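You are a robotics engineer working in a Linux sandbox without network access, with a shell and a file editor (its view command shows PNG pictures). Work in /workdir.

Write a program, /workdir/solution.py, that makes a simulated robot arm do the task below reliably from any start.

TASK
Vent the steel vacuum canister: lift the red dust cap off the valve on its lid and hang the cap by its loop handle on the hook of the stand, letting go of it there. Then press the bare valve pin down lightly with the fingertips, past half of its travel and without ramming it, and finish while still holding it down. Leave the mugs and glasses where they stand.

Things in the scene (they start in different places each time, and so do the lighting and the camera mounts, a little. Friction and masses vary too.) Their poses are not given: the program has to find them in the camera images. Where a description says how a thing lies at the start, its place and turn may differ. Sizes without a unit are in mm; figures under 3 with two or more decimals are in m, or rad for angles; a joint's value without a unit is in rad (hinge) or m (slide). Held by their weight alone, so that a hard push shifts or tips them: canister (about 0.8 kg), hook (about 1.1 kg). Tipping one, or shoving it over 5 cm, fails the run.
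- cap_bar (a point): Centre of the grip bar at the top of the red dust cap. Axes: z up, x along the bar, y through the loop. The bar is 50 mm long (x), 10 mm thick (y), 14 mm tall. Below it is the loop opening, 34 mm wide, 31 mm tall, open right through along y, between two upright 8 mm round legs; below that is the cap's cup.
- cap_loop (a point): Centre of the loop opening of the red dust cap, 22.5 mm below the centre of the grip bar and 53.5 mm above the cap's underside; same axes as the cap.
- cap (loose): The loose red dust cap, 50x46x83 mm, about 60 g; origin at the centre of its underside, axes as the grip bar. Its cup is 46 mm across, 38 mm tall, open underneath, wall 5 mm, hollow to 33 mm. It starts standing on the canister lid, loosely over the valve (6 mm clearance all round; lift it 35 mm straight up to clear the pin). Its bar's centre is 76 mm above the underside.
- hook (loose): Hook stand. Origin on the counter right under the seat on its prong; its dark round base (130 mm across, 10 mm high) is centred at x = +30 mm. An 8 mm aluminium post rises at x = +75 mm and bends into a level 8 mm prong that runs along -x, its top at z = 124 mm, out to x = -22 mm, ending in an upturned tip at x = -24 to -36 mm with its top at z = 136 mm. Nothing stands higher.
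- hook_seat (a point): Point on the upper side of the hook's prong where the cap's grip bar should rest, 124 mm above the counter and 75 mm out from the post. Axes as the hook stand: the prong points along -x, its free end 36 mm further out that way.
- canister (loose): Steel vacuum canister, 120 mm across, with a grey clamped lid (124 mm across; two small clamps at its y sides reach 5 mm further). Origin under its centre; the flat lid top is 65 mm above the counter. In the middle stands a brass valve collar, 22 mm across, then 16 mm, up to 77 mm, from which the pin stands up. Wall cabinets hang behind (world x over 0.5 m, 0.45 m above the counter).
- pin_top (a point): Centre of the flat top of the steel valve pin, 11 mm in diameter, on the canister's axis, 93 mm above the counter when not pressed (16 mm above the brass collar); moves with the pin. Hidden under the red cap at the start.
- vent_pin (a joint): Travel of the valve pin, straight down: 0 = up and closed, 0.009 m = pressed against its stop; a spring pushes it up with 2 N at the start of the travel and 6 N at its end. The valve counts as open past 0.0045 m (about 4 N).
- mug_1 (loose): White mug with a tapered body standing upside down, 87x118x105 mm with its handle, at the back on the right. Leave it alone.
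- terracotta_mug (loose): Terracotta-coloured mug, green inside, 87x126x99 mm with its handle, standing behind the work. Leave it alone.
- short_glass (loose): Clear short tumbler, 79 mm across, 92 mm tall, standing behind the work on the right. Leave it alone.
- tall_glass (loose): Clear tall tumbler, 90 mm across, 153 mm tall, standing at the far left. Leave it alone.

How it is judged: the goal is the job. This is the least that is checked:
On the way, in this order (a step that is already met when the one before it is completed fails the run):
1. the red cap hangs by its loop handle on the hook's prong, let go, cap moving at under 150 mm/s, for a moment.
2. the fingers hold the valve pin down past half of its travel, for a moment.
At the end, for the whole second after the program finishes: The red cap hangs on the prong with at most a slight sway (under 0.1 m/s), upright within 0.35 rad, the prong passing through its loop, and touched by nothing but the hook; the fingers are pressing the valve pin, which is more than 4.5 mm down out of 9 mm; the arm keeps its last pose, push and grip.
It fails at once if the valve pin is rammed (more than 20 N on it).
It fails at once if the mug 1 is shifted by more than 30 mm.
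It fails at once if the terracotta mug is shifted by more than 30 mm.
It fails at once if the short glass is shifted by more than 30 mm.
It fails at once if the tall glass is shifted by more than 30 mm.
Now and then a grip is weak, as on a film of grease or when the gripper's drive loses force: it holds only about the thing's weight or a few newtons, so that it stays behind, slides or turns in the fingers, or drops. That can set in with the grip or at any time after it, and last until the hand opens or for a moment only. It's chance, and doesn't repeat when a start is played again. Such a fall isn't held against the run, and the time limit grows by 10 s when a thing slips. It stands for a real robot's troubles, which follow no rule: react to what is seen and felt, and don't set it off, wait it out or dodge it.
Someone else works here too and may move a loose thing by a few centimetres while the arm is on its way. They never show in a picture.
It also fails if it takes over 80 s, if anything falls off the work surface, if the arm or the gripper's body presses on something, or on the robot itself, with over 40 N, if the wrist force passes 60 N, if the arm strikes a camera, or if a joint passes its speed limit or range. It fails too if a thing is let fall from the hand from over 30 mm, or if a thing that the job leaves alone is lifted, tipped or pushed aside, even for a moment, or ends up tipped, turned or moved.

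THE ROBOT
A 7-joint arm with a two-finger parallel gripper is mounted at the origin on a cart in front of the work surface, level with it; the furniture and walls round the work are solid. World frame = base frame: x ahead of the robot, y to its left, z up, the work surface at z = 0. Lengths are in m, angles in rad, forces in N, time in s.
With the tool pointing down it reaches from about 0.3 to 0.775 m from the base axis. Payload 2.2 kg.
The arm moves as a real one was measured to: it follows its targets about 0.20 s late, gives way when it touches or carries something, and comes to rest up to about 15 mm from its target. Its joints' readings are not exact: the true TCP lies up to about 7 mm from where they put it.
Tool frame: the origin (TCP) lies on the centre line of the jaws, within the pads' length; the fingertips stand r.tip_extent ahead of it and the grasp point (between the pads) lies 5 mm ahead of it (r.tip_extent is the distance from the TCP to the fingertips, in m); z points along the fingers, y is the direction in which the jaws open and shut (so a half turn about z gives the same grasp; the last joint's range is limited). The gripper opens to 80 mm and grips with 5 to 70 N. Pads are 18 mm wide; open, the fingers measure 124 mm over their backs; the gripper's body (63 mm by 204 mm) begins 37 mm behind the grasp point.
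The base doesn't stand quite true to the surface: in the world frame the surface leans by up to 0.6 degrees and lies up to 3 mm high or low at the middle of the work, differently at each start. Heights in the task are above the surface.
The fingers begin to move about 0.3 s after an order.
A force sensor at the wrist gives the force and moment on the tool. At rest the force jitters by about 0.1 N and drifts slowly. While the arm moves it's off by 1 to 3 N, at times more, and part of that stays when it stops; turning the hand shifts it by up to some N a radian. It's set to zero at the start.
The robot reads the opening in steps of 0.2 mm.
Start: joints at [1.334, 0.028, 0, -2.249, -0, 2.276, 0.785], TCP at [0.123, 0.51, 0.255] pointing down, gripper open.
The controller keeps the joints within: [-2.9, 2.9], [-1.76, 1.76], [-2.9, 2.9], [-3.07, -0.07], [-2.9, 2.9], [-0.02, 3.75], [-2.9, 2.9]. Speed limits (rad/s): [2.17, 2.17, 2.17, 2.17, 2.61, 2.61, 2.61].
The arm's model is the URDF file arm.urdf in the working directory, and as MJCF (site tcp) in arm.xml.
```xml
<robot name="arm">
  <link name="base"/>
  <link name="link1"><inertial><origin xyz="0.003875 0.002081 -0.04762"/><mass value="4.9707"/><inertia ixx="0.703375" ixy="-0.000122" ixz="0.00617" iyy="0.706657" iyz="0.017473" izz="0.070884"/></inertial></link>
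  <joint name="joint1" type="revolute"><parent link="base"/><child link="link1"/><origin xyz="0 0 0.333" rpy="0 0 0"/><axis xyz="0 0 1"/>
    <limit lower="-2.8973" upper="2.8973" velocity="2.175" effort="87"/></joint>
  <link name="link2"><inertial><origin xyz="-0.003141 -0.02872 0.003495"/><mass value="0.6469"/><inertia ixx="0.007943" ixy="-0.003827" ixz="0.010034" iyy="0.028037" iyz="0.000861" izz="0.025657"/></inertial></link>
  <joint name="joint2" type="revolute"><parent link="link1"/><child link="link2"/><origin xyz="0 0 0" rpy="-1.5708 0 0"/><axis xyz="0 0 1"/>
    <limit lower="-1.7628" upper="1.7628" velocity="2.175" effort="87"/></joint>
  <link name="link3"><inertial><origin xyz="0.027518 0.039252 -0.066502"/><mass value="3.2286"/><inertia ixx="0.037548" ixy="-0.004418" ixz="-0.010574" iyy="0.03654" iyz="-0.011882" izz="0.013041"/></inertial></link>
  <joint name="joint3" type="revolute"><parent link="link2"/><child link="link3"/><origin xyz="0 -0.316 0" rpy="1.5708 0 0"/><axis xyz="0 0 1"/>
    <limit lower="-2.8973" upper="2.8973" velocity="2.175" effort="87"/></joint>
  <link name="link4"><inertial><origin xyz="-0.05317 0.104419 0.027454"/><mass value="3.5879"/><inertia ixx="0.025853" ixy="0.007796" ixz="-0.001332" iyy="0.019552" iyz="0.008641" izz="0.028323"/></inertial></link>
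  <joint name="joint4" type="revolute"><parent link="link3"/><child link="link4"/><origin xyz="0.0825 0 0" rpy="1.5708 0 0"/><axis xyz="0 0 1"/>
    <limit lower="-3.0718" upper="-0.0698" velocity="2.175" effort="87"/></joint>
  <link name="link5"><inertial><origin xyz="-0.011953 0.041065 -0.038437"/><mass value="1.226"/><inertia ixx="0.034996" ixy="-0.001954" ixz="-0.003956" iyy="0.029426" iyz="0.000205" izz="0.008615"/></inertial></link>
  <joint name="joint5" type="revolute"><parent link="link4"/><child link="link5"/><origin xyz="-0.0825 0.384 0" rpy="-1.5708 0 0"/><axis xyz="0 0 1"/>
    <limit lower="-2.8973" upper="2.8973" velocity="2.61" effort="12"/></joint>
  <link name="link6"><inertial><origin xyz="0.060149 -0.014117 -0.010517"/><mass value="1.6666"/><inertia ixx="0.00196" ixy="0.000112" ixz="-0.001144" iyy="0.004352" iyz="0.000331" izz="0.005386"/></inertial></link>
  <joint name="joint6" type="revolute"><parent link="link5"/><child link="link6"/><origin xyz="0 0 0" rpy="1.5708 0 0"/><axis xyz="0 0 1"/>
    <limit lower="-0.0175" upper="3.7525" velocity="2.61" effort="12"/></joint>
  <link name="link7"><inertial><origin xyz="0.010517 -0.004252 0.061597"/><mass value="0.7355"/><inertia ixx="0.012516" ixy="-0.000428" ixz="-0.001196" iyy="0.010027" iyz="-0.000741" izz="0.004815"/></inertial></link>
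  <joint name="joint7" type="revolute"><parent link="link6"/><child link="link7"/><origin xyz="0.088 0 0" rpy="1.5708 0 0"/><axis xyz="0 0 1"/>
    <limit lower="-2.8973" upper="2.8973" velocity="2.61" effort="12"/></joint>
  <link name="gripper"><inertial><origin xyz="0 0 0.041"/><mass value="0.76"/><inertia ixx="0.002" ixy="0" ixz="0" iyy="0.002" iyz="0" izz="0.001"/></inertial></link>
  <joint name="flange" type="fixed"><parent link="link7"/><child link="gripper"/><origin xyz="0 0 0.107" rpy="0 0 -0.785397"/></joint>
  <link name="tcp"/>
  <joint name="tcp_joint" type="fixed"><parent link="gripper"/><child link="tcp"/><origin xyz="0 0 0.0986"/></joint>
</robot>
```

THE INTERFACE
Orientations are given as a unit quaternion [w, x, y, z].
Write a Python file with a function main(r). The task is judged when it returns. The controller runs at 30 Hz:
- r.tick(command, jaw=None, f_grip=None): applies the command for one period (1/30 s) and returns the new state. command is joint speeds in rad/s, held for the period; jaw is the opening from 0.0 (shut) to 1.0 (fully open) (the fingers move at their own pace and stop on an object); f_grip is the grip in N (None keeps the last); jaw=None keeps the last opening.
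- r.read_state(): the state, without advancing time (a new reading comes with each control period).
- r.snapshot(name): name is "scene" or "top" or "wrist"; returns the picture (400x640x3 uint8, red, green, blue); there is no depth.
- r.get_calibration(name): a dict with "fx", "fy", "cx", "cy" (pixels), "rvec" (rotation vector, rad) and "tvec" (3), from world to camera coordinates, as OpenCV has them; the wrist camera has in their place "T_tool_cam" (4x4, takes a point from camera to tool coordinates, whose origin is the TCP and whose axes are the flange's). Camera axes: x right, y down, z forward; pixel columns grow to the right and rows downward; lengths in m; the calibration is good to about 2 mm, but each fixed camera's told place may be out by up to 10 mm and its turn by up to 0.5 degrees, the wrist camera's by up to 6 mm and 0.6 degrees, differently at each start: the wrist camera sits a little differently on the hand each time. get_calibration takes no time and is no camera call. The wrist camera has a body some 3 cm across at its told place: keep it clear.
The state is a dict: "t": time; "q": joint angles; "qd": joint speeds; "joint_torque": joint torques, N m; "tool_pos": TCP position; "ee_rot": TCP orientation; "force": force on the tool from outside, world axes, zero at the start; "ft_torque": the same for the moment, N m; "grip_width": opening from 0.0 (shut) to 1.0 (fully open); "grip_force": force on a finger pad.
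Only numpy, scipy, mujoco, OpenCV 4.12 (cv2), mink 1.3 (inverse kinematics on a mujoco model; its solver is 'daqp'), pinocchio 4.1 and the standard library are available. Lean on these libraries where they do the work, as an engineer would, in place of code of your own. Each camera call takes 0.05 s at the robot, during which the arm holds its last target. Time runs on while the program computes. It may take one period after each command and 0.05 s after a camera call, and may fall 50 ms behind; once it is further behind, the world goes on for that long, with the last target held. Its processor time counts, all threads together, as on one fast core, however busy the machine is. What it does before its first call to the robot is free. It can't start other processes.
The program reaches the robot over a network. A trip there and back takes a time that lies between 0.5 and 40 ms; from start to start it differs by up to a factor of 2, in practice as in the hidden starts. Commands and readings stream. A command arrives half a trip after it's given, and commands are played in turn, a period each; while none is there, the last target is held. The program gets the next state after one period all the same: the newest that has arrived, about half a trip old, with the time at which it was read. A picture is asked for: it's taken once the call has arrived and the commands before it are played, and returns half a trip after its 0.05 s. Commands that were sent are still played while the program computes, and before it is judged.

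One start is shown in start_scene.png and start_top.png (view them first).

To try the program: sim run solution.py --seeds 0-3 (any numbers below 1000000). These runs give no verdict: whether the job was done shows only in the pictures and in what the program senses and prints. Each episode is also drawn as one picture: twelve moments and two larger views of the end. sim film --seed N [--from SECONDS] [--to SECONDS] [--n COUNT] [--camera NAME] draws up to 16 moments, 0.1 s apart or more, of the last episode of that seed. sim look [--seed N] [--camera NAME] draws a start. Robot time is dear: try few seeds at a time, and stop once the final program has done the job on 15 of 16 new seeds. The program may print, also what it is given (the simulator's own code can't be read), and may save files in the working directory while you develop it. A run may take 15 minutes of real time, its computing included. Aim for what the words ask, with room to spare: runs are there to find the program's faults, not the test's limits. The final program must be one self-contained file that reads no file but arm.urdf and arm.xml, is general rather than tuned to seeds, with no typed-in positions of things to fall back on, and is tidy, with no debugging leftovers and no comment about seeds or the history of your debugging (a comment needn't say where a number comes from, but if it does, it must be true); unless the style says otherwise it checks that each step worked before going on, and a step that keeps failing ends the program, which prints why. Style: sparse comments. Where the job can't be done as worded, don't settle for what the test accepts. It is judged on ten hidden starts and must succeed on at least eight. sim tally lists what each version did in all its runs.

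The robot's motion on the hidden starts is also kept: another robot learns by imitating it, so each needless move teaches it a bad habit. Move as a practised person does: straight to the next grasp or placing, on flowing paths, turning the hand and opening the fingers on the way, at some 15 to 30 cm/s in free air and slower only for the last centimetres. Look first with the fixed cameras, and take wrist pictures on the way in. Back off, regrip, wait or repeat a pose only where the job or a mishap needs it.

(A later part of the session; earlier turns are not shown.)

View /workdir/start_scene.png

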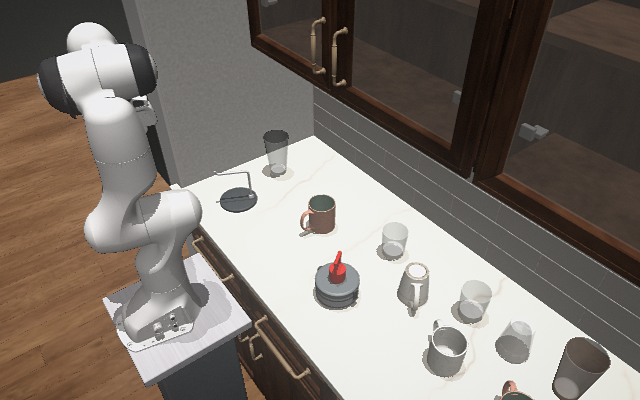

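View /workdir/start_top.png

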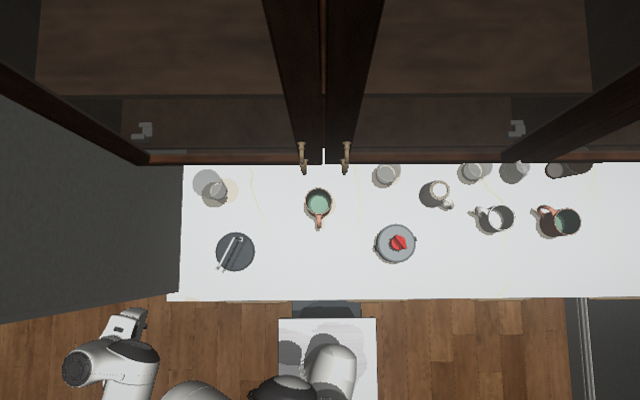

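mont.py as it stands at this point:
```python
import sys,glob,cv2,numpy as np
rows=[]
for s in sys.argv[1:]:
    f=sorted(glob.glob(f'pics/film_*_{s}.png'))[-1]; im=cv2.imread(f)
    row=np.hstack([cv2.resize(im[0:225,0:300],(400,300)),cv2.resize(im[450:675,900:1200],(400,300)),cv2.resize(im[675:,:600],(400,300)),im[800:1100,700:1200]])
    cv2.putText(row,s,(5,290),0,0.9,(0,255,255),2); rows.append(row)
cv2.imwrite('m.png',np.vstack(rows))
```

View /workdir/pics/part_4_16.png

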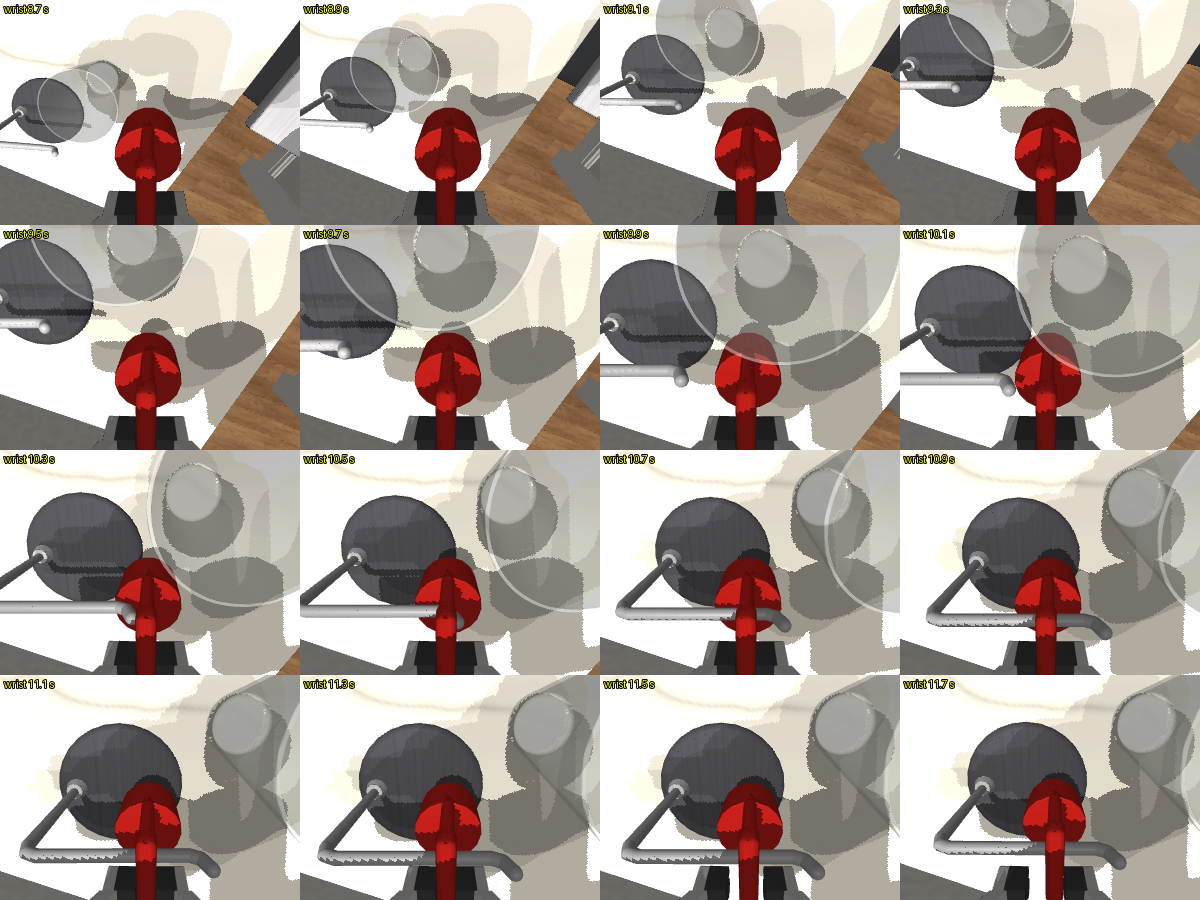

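```bash
cd /workdir && md5sum solution.py && sim run solution.py --seeds 200-207 | grep -v drawn && sim tally | tail -1 && python mont.py 200 201 202 203 204 205 206 207
```

View /workdir/m.png

```text
ceccf5b5c0cf02f3ad574bf32b97b2d1  solution.py
seed 200: ran (15.14 s, 0.31 s of it while the program computed)
  peaks (forces smoothed over 0.04 s; joint_speed as a share of its limit): {'wrist_N': 5.66, 'joint_speed': 0.36}
  printed:
    valve held open: 5.0 N, about 7.8 mm down
seed 201: ran (15.22 s, 0.32 s of it while the program computed)
  peaks (forces smoothed over 0.04 s; joint_speed as a share of its limit): {'wrist_N': 5.5, 'joint_speed': 0.36}
  printed:
    valve held open: 5.0 N, about 7.6 mm down
seed 202: ran (15.76 s, 0.29 s of it while the program computed)
  peaks (forces smoothed over 0.04 s; joint_speed as a share of its limit): {'wrist_N': 5.46, 'joint_speed': 0.43}
  printed:
    valve held open: 5.0 N, about 7.7 mm down
seed 203: ran (13.93 s, 0.33 s of it while the program computed)
  peaks (forces smoothed over 0.04 s; joint_speed as a share of its limit): {'wrist_N': 5.67, 'joint_speed': 0.4}; upsets: ['hook was moved 23 mm at 6.8 s']
  printed:
    valve held open: 5.1 N, about 7.8 mm down
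seed 204: ran (15.59 s, 0.27 s of it while the program computed)
  peaks (forces smoothed over 0.04 s; joint_speed as a share of its limit): {'wrist_N': 6.05, 'joint_speed': 0.5}
  printed:
    valve held open: 5.2 N, about 7.7 mm down
seed 205: ran (15.11 s, 0.3 s of it while the program computed)
  peaks (forces smoothed over 0.04 s; joint_speed as a share of its limit): {'wrist_N': 5.79, 'joint_speed': 0.35}; upsets: ['hook was moved 21 mm at 6.7 s']
  printed:
    valve held open: 5.0 N, about 8.0 mm down
seed 206: ran (13.87 s, 0.3 s of it while the program computed)
  peaks (forces smoothed over 0.04 s; joint_speed as a share of its limit): {'wrist_N': 5.76, 'joint_speed': 0.36}; upsets: ['hook was moved 22 mm at 6.6 s']
  printed:
    valve held open: 5.0 N, about 7.8 mm down
seed 207: ran (15.07 s, 0.33 s of it while the program computed)
  peaks (forces smoothed over 0.04 s; joint_speed as a share of its limit): {'wrist_N': 5.79, 'joint_speed': 0.41}; upsets: ['hook was moved 16 mm at 6.2 s']
  printed:
    valve held open: 5.4 N, about 7.5 mm down
8 run
version 15, solution.py as it stands: 9 runs, on seeds 16,200-207; peak wrist force 6 N, highest fall 0 mm, largest shift of a thing to be left alone 0 mm
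```

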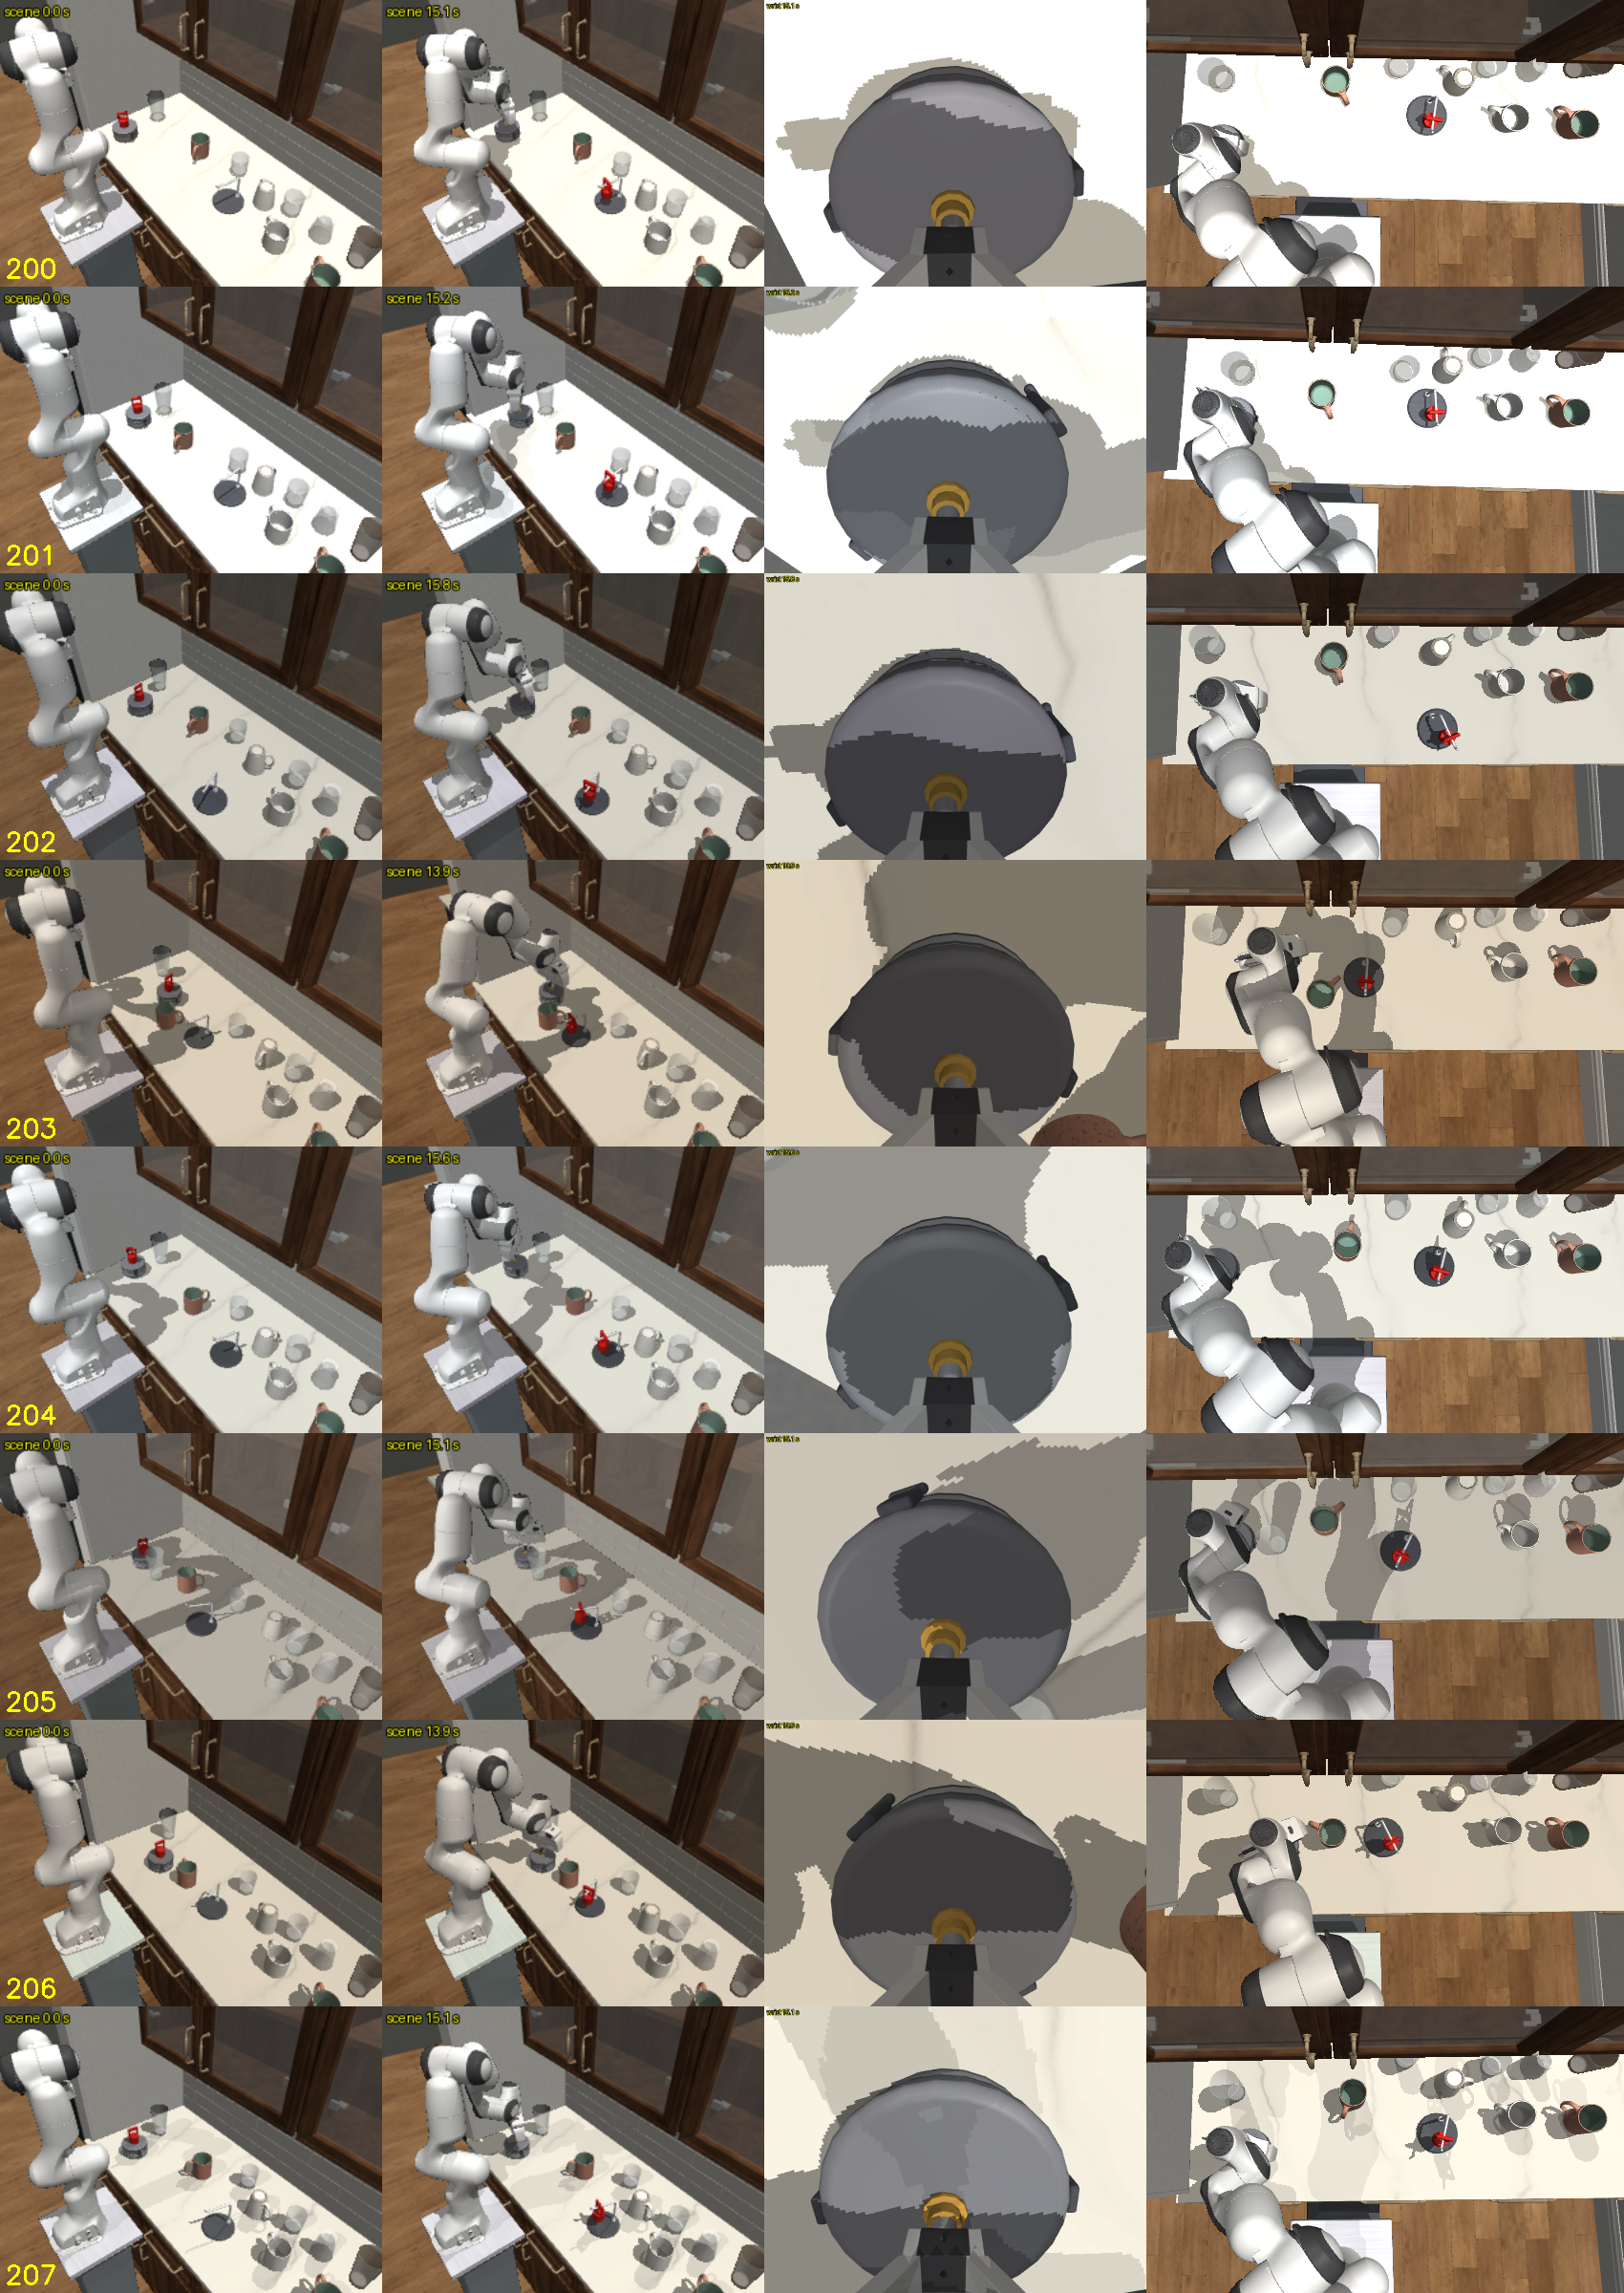

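```bash
cd /workdir && sim run solution.py --seeds 208-215 | grep -v drawn && sim tally | tail -3 && md5sum solution.py && python mont.py 208 209 210 211 212 213 214 215
```

View /workdir/m.png

```text
seed 208: ran (13.5 s, 0.3 s of it while the program computed)
  peaks (forces smoothed over 0.04 s; joint_speed as a share of its limit): {'wrist_N': 5.66, 'joint_speed': 0.35}
  printed:
    valve held open: 5.0 N, about 7.7 mm down
seed 209: ran (15.7 s, 0.3 s of it while the program computed)
  peaks (forces smoothed over 0.04 s; joint_speed as a share of its limit): {'wrist_N': 5.69, 'joint_speed': 0.38}
  printed:
    valve held open: 4.9 N, about 7.7 mm down
seed 210: ran (17.82 s, 0.33 s of it while the program computed)
  peaks (forces smoothed over 0.04 s; joint_speed as a share of its limit): {'wrist_N': 5.47, 'joint_speed': 0.41}; upsets: ['hook was moved 23 mm at 9.0 s']
  printed:
    valve held open: 5.1 N, about 8.0 mm down
seed 211: ran (14.16 s, 0.32 s of it while the program computed)
  peaks (forces smoothed over 0.04 s; joint_speed as a share of its limit): {'wrist_N': 5.38, 'joint_speed': 0.45}; upsets: ['hook was moved 22 mm at 6.6 s']
  printed:
    valve held open: 5.0 N, about 7.7 mm down
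seed 212: ran (16.22 s, 0.26 s of it while the program computed)
  peaks (forces smoothed over 0.04 s; joint_speed as a share of its limit): {'wrist_N': 5.61, 'joint_speed': 0.49}
  printed:
    valve held open: 5.3 N, about 7.6 mm down
seed 213: ran (15.72 s, 0.26 s of it while the program computed)
  peaks (forces smoothed over 0.04 s; joint_speed as a share of its limit): {'wrist_N': 5.8, 'joint_speed': 0.34}
  printed:
    valve held open: 5.0 N, about 8.0 mm down
seed 214: ran (14.68 s, 0.28 s of it while the program computed)
  peaks (forces smoothed over 0.04 s; joint_speed as a share of its limit): {'wrist_N': 5.54, 'joint_speed': 0.42}; upsets: ['hook was moved 24 mm at 6.8 s']
  printed:
    valve held open: 5.0 N, about 8.1 mm down
seed 215: ran (15.7 s, 0.31 s of it while the program computed)
  peaks (forces smoothed over 0.04 s; joint_speed as a share of its limit): {'wrist_N': 5.62, 'joint_speed': 0.4}; upsets: ['hook was moved 25 mm at 6.7 s']
  printed:
    valve held open: 5.0 N, about 7.7 mm down
8 run
version 13, solution.py: 16 runs, on seeds 100-115; peak wrist force 6 N, highest fall 2 mm, largest shift of a thing to be left alone 0 mm
version 14, solution.py: 1 runs, on seeds 16; peak wrist force 6 N, highest fall 0 mm, largest shift of a thing to be left alone 11 mm
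version 15, solution.py as it stands: 17 runs, on seeds 16,200-215; peak wrist force 6 N, highest fall 0 mm, largest shift of a thing to be left alone 0 mm
ceccf5b5c0cf02f3ad574bf32b97b2d1  solution.py
```

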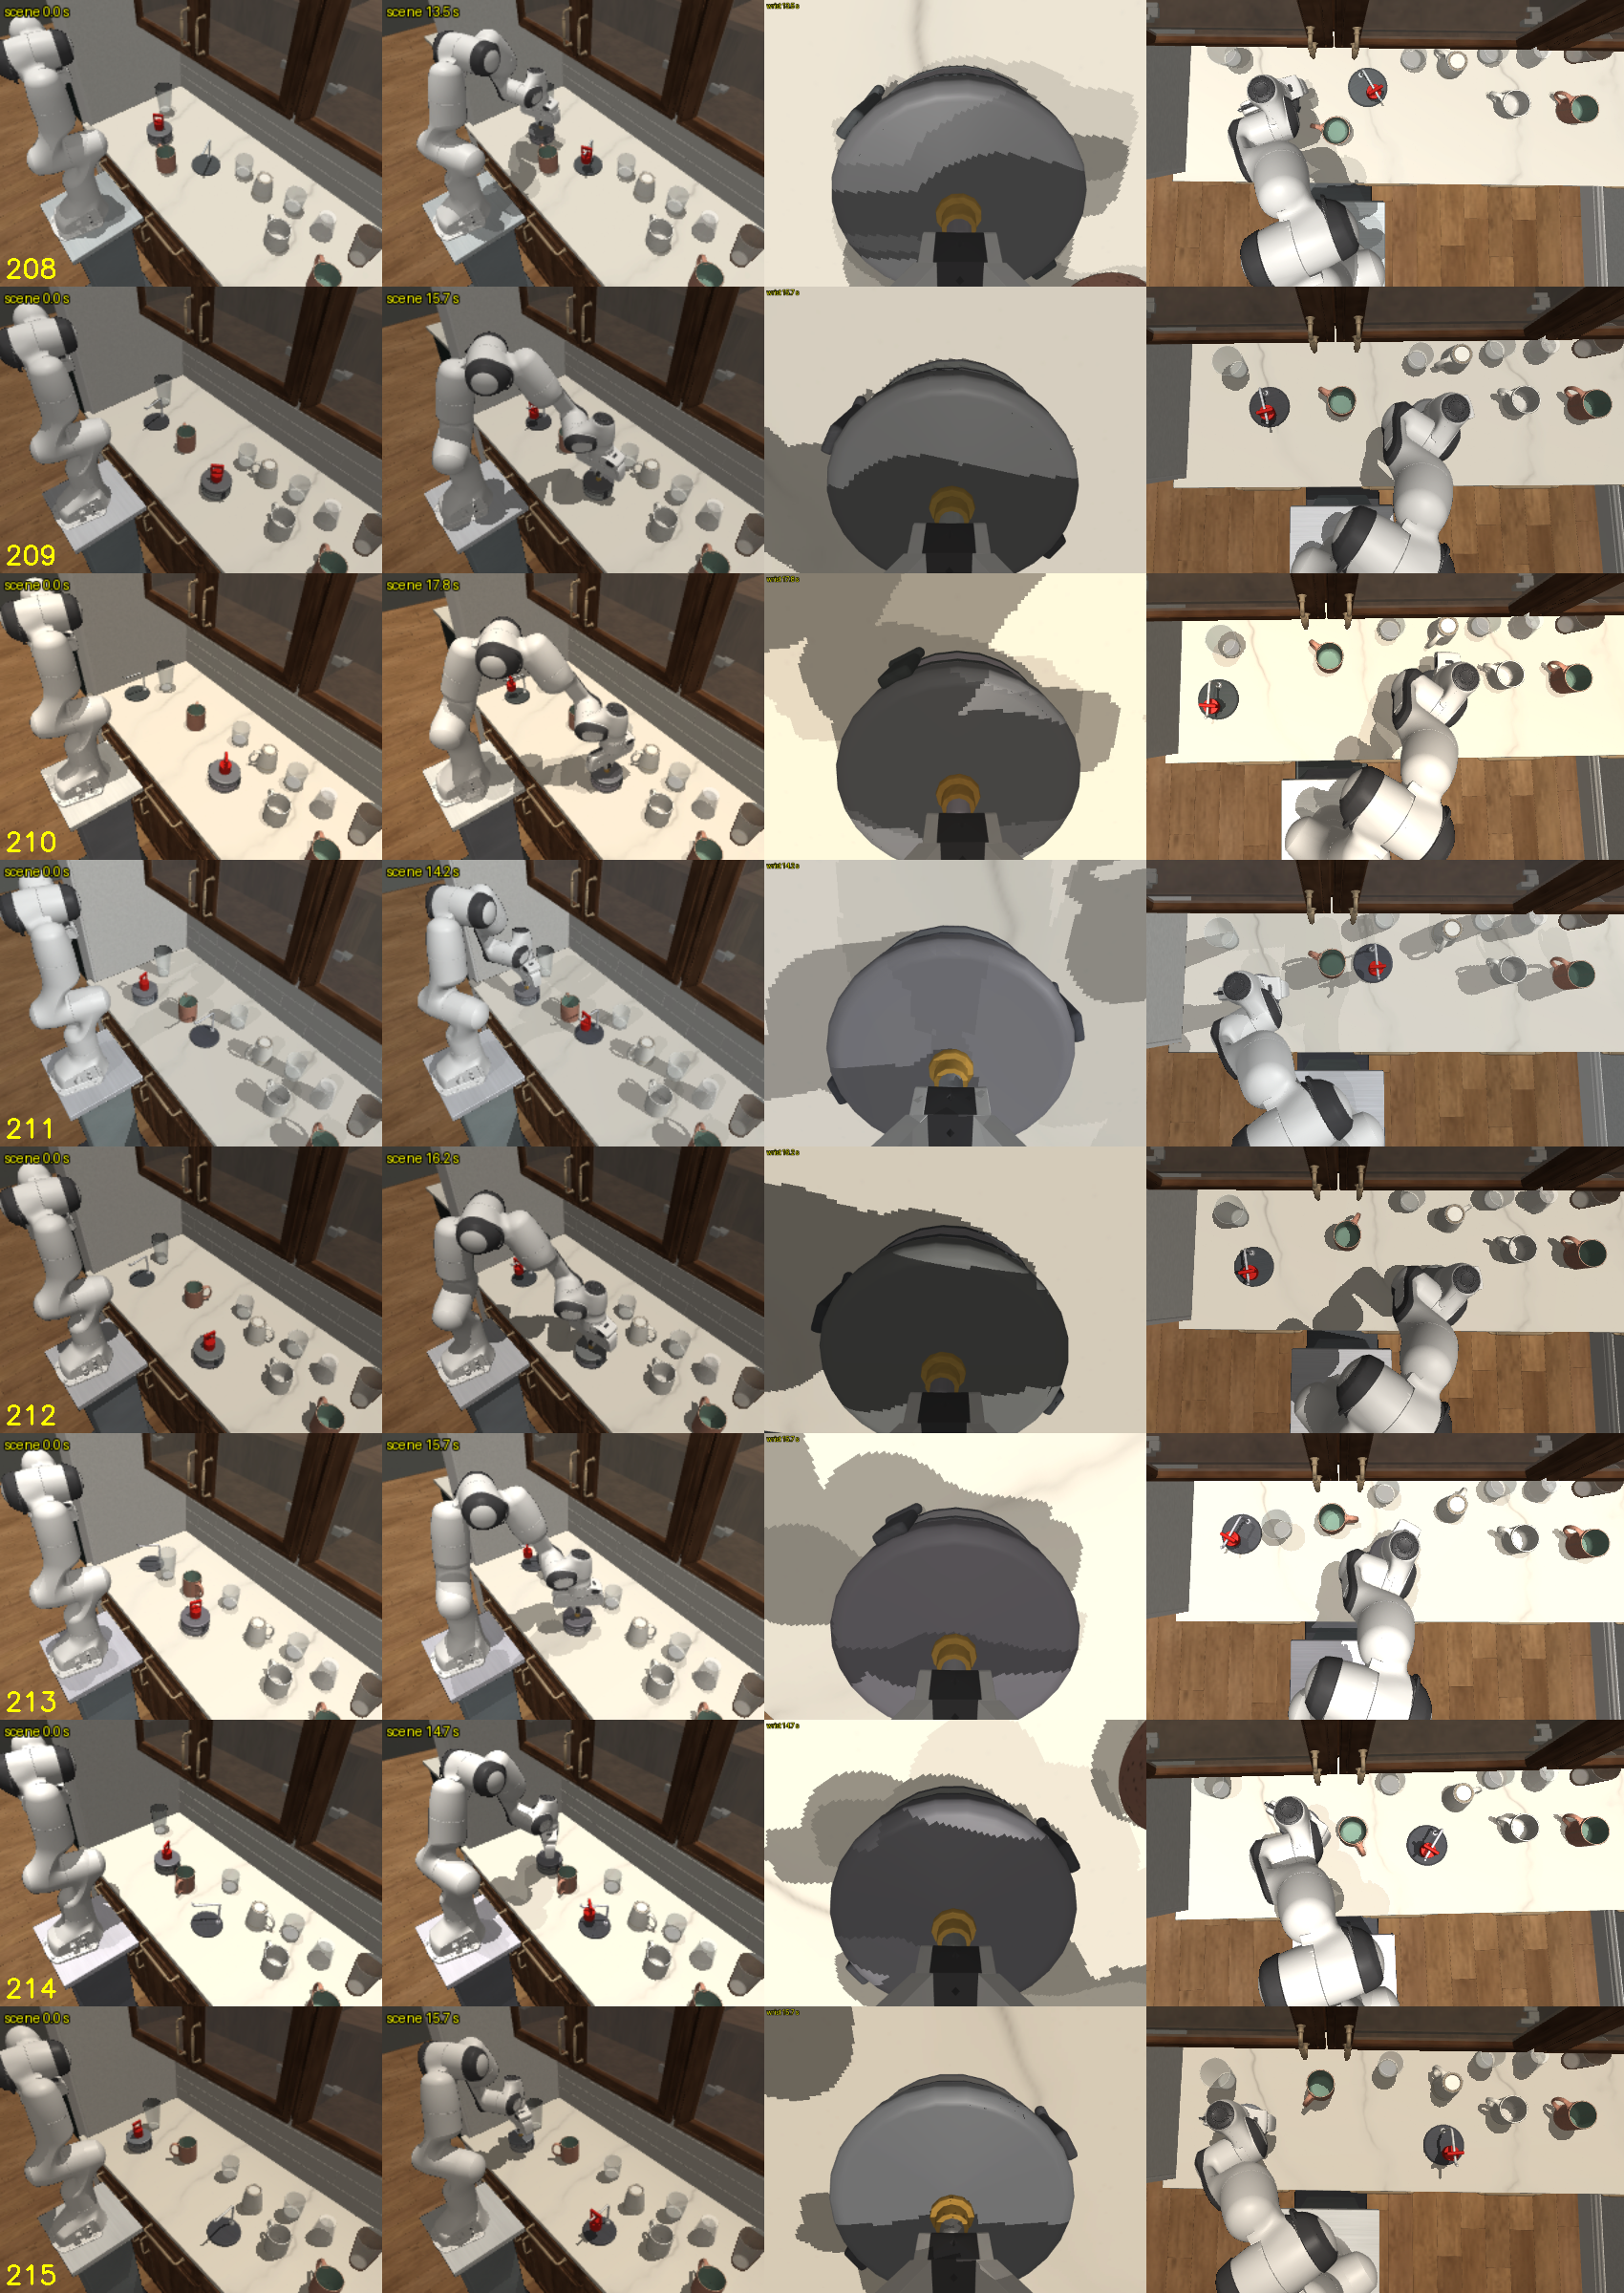

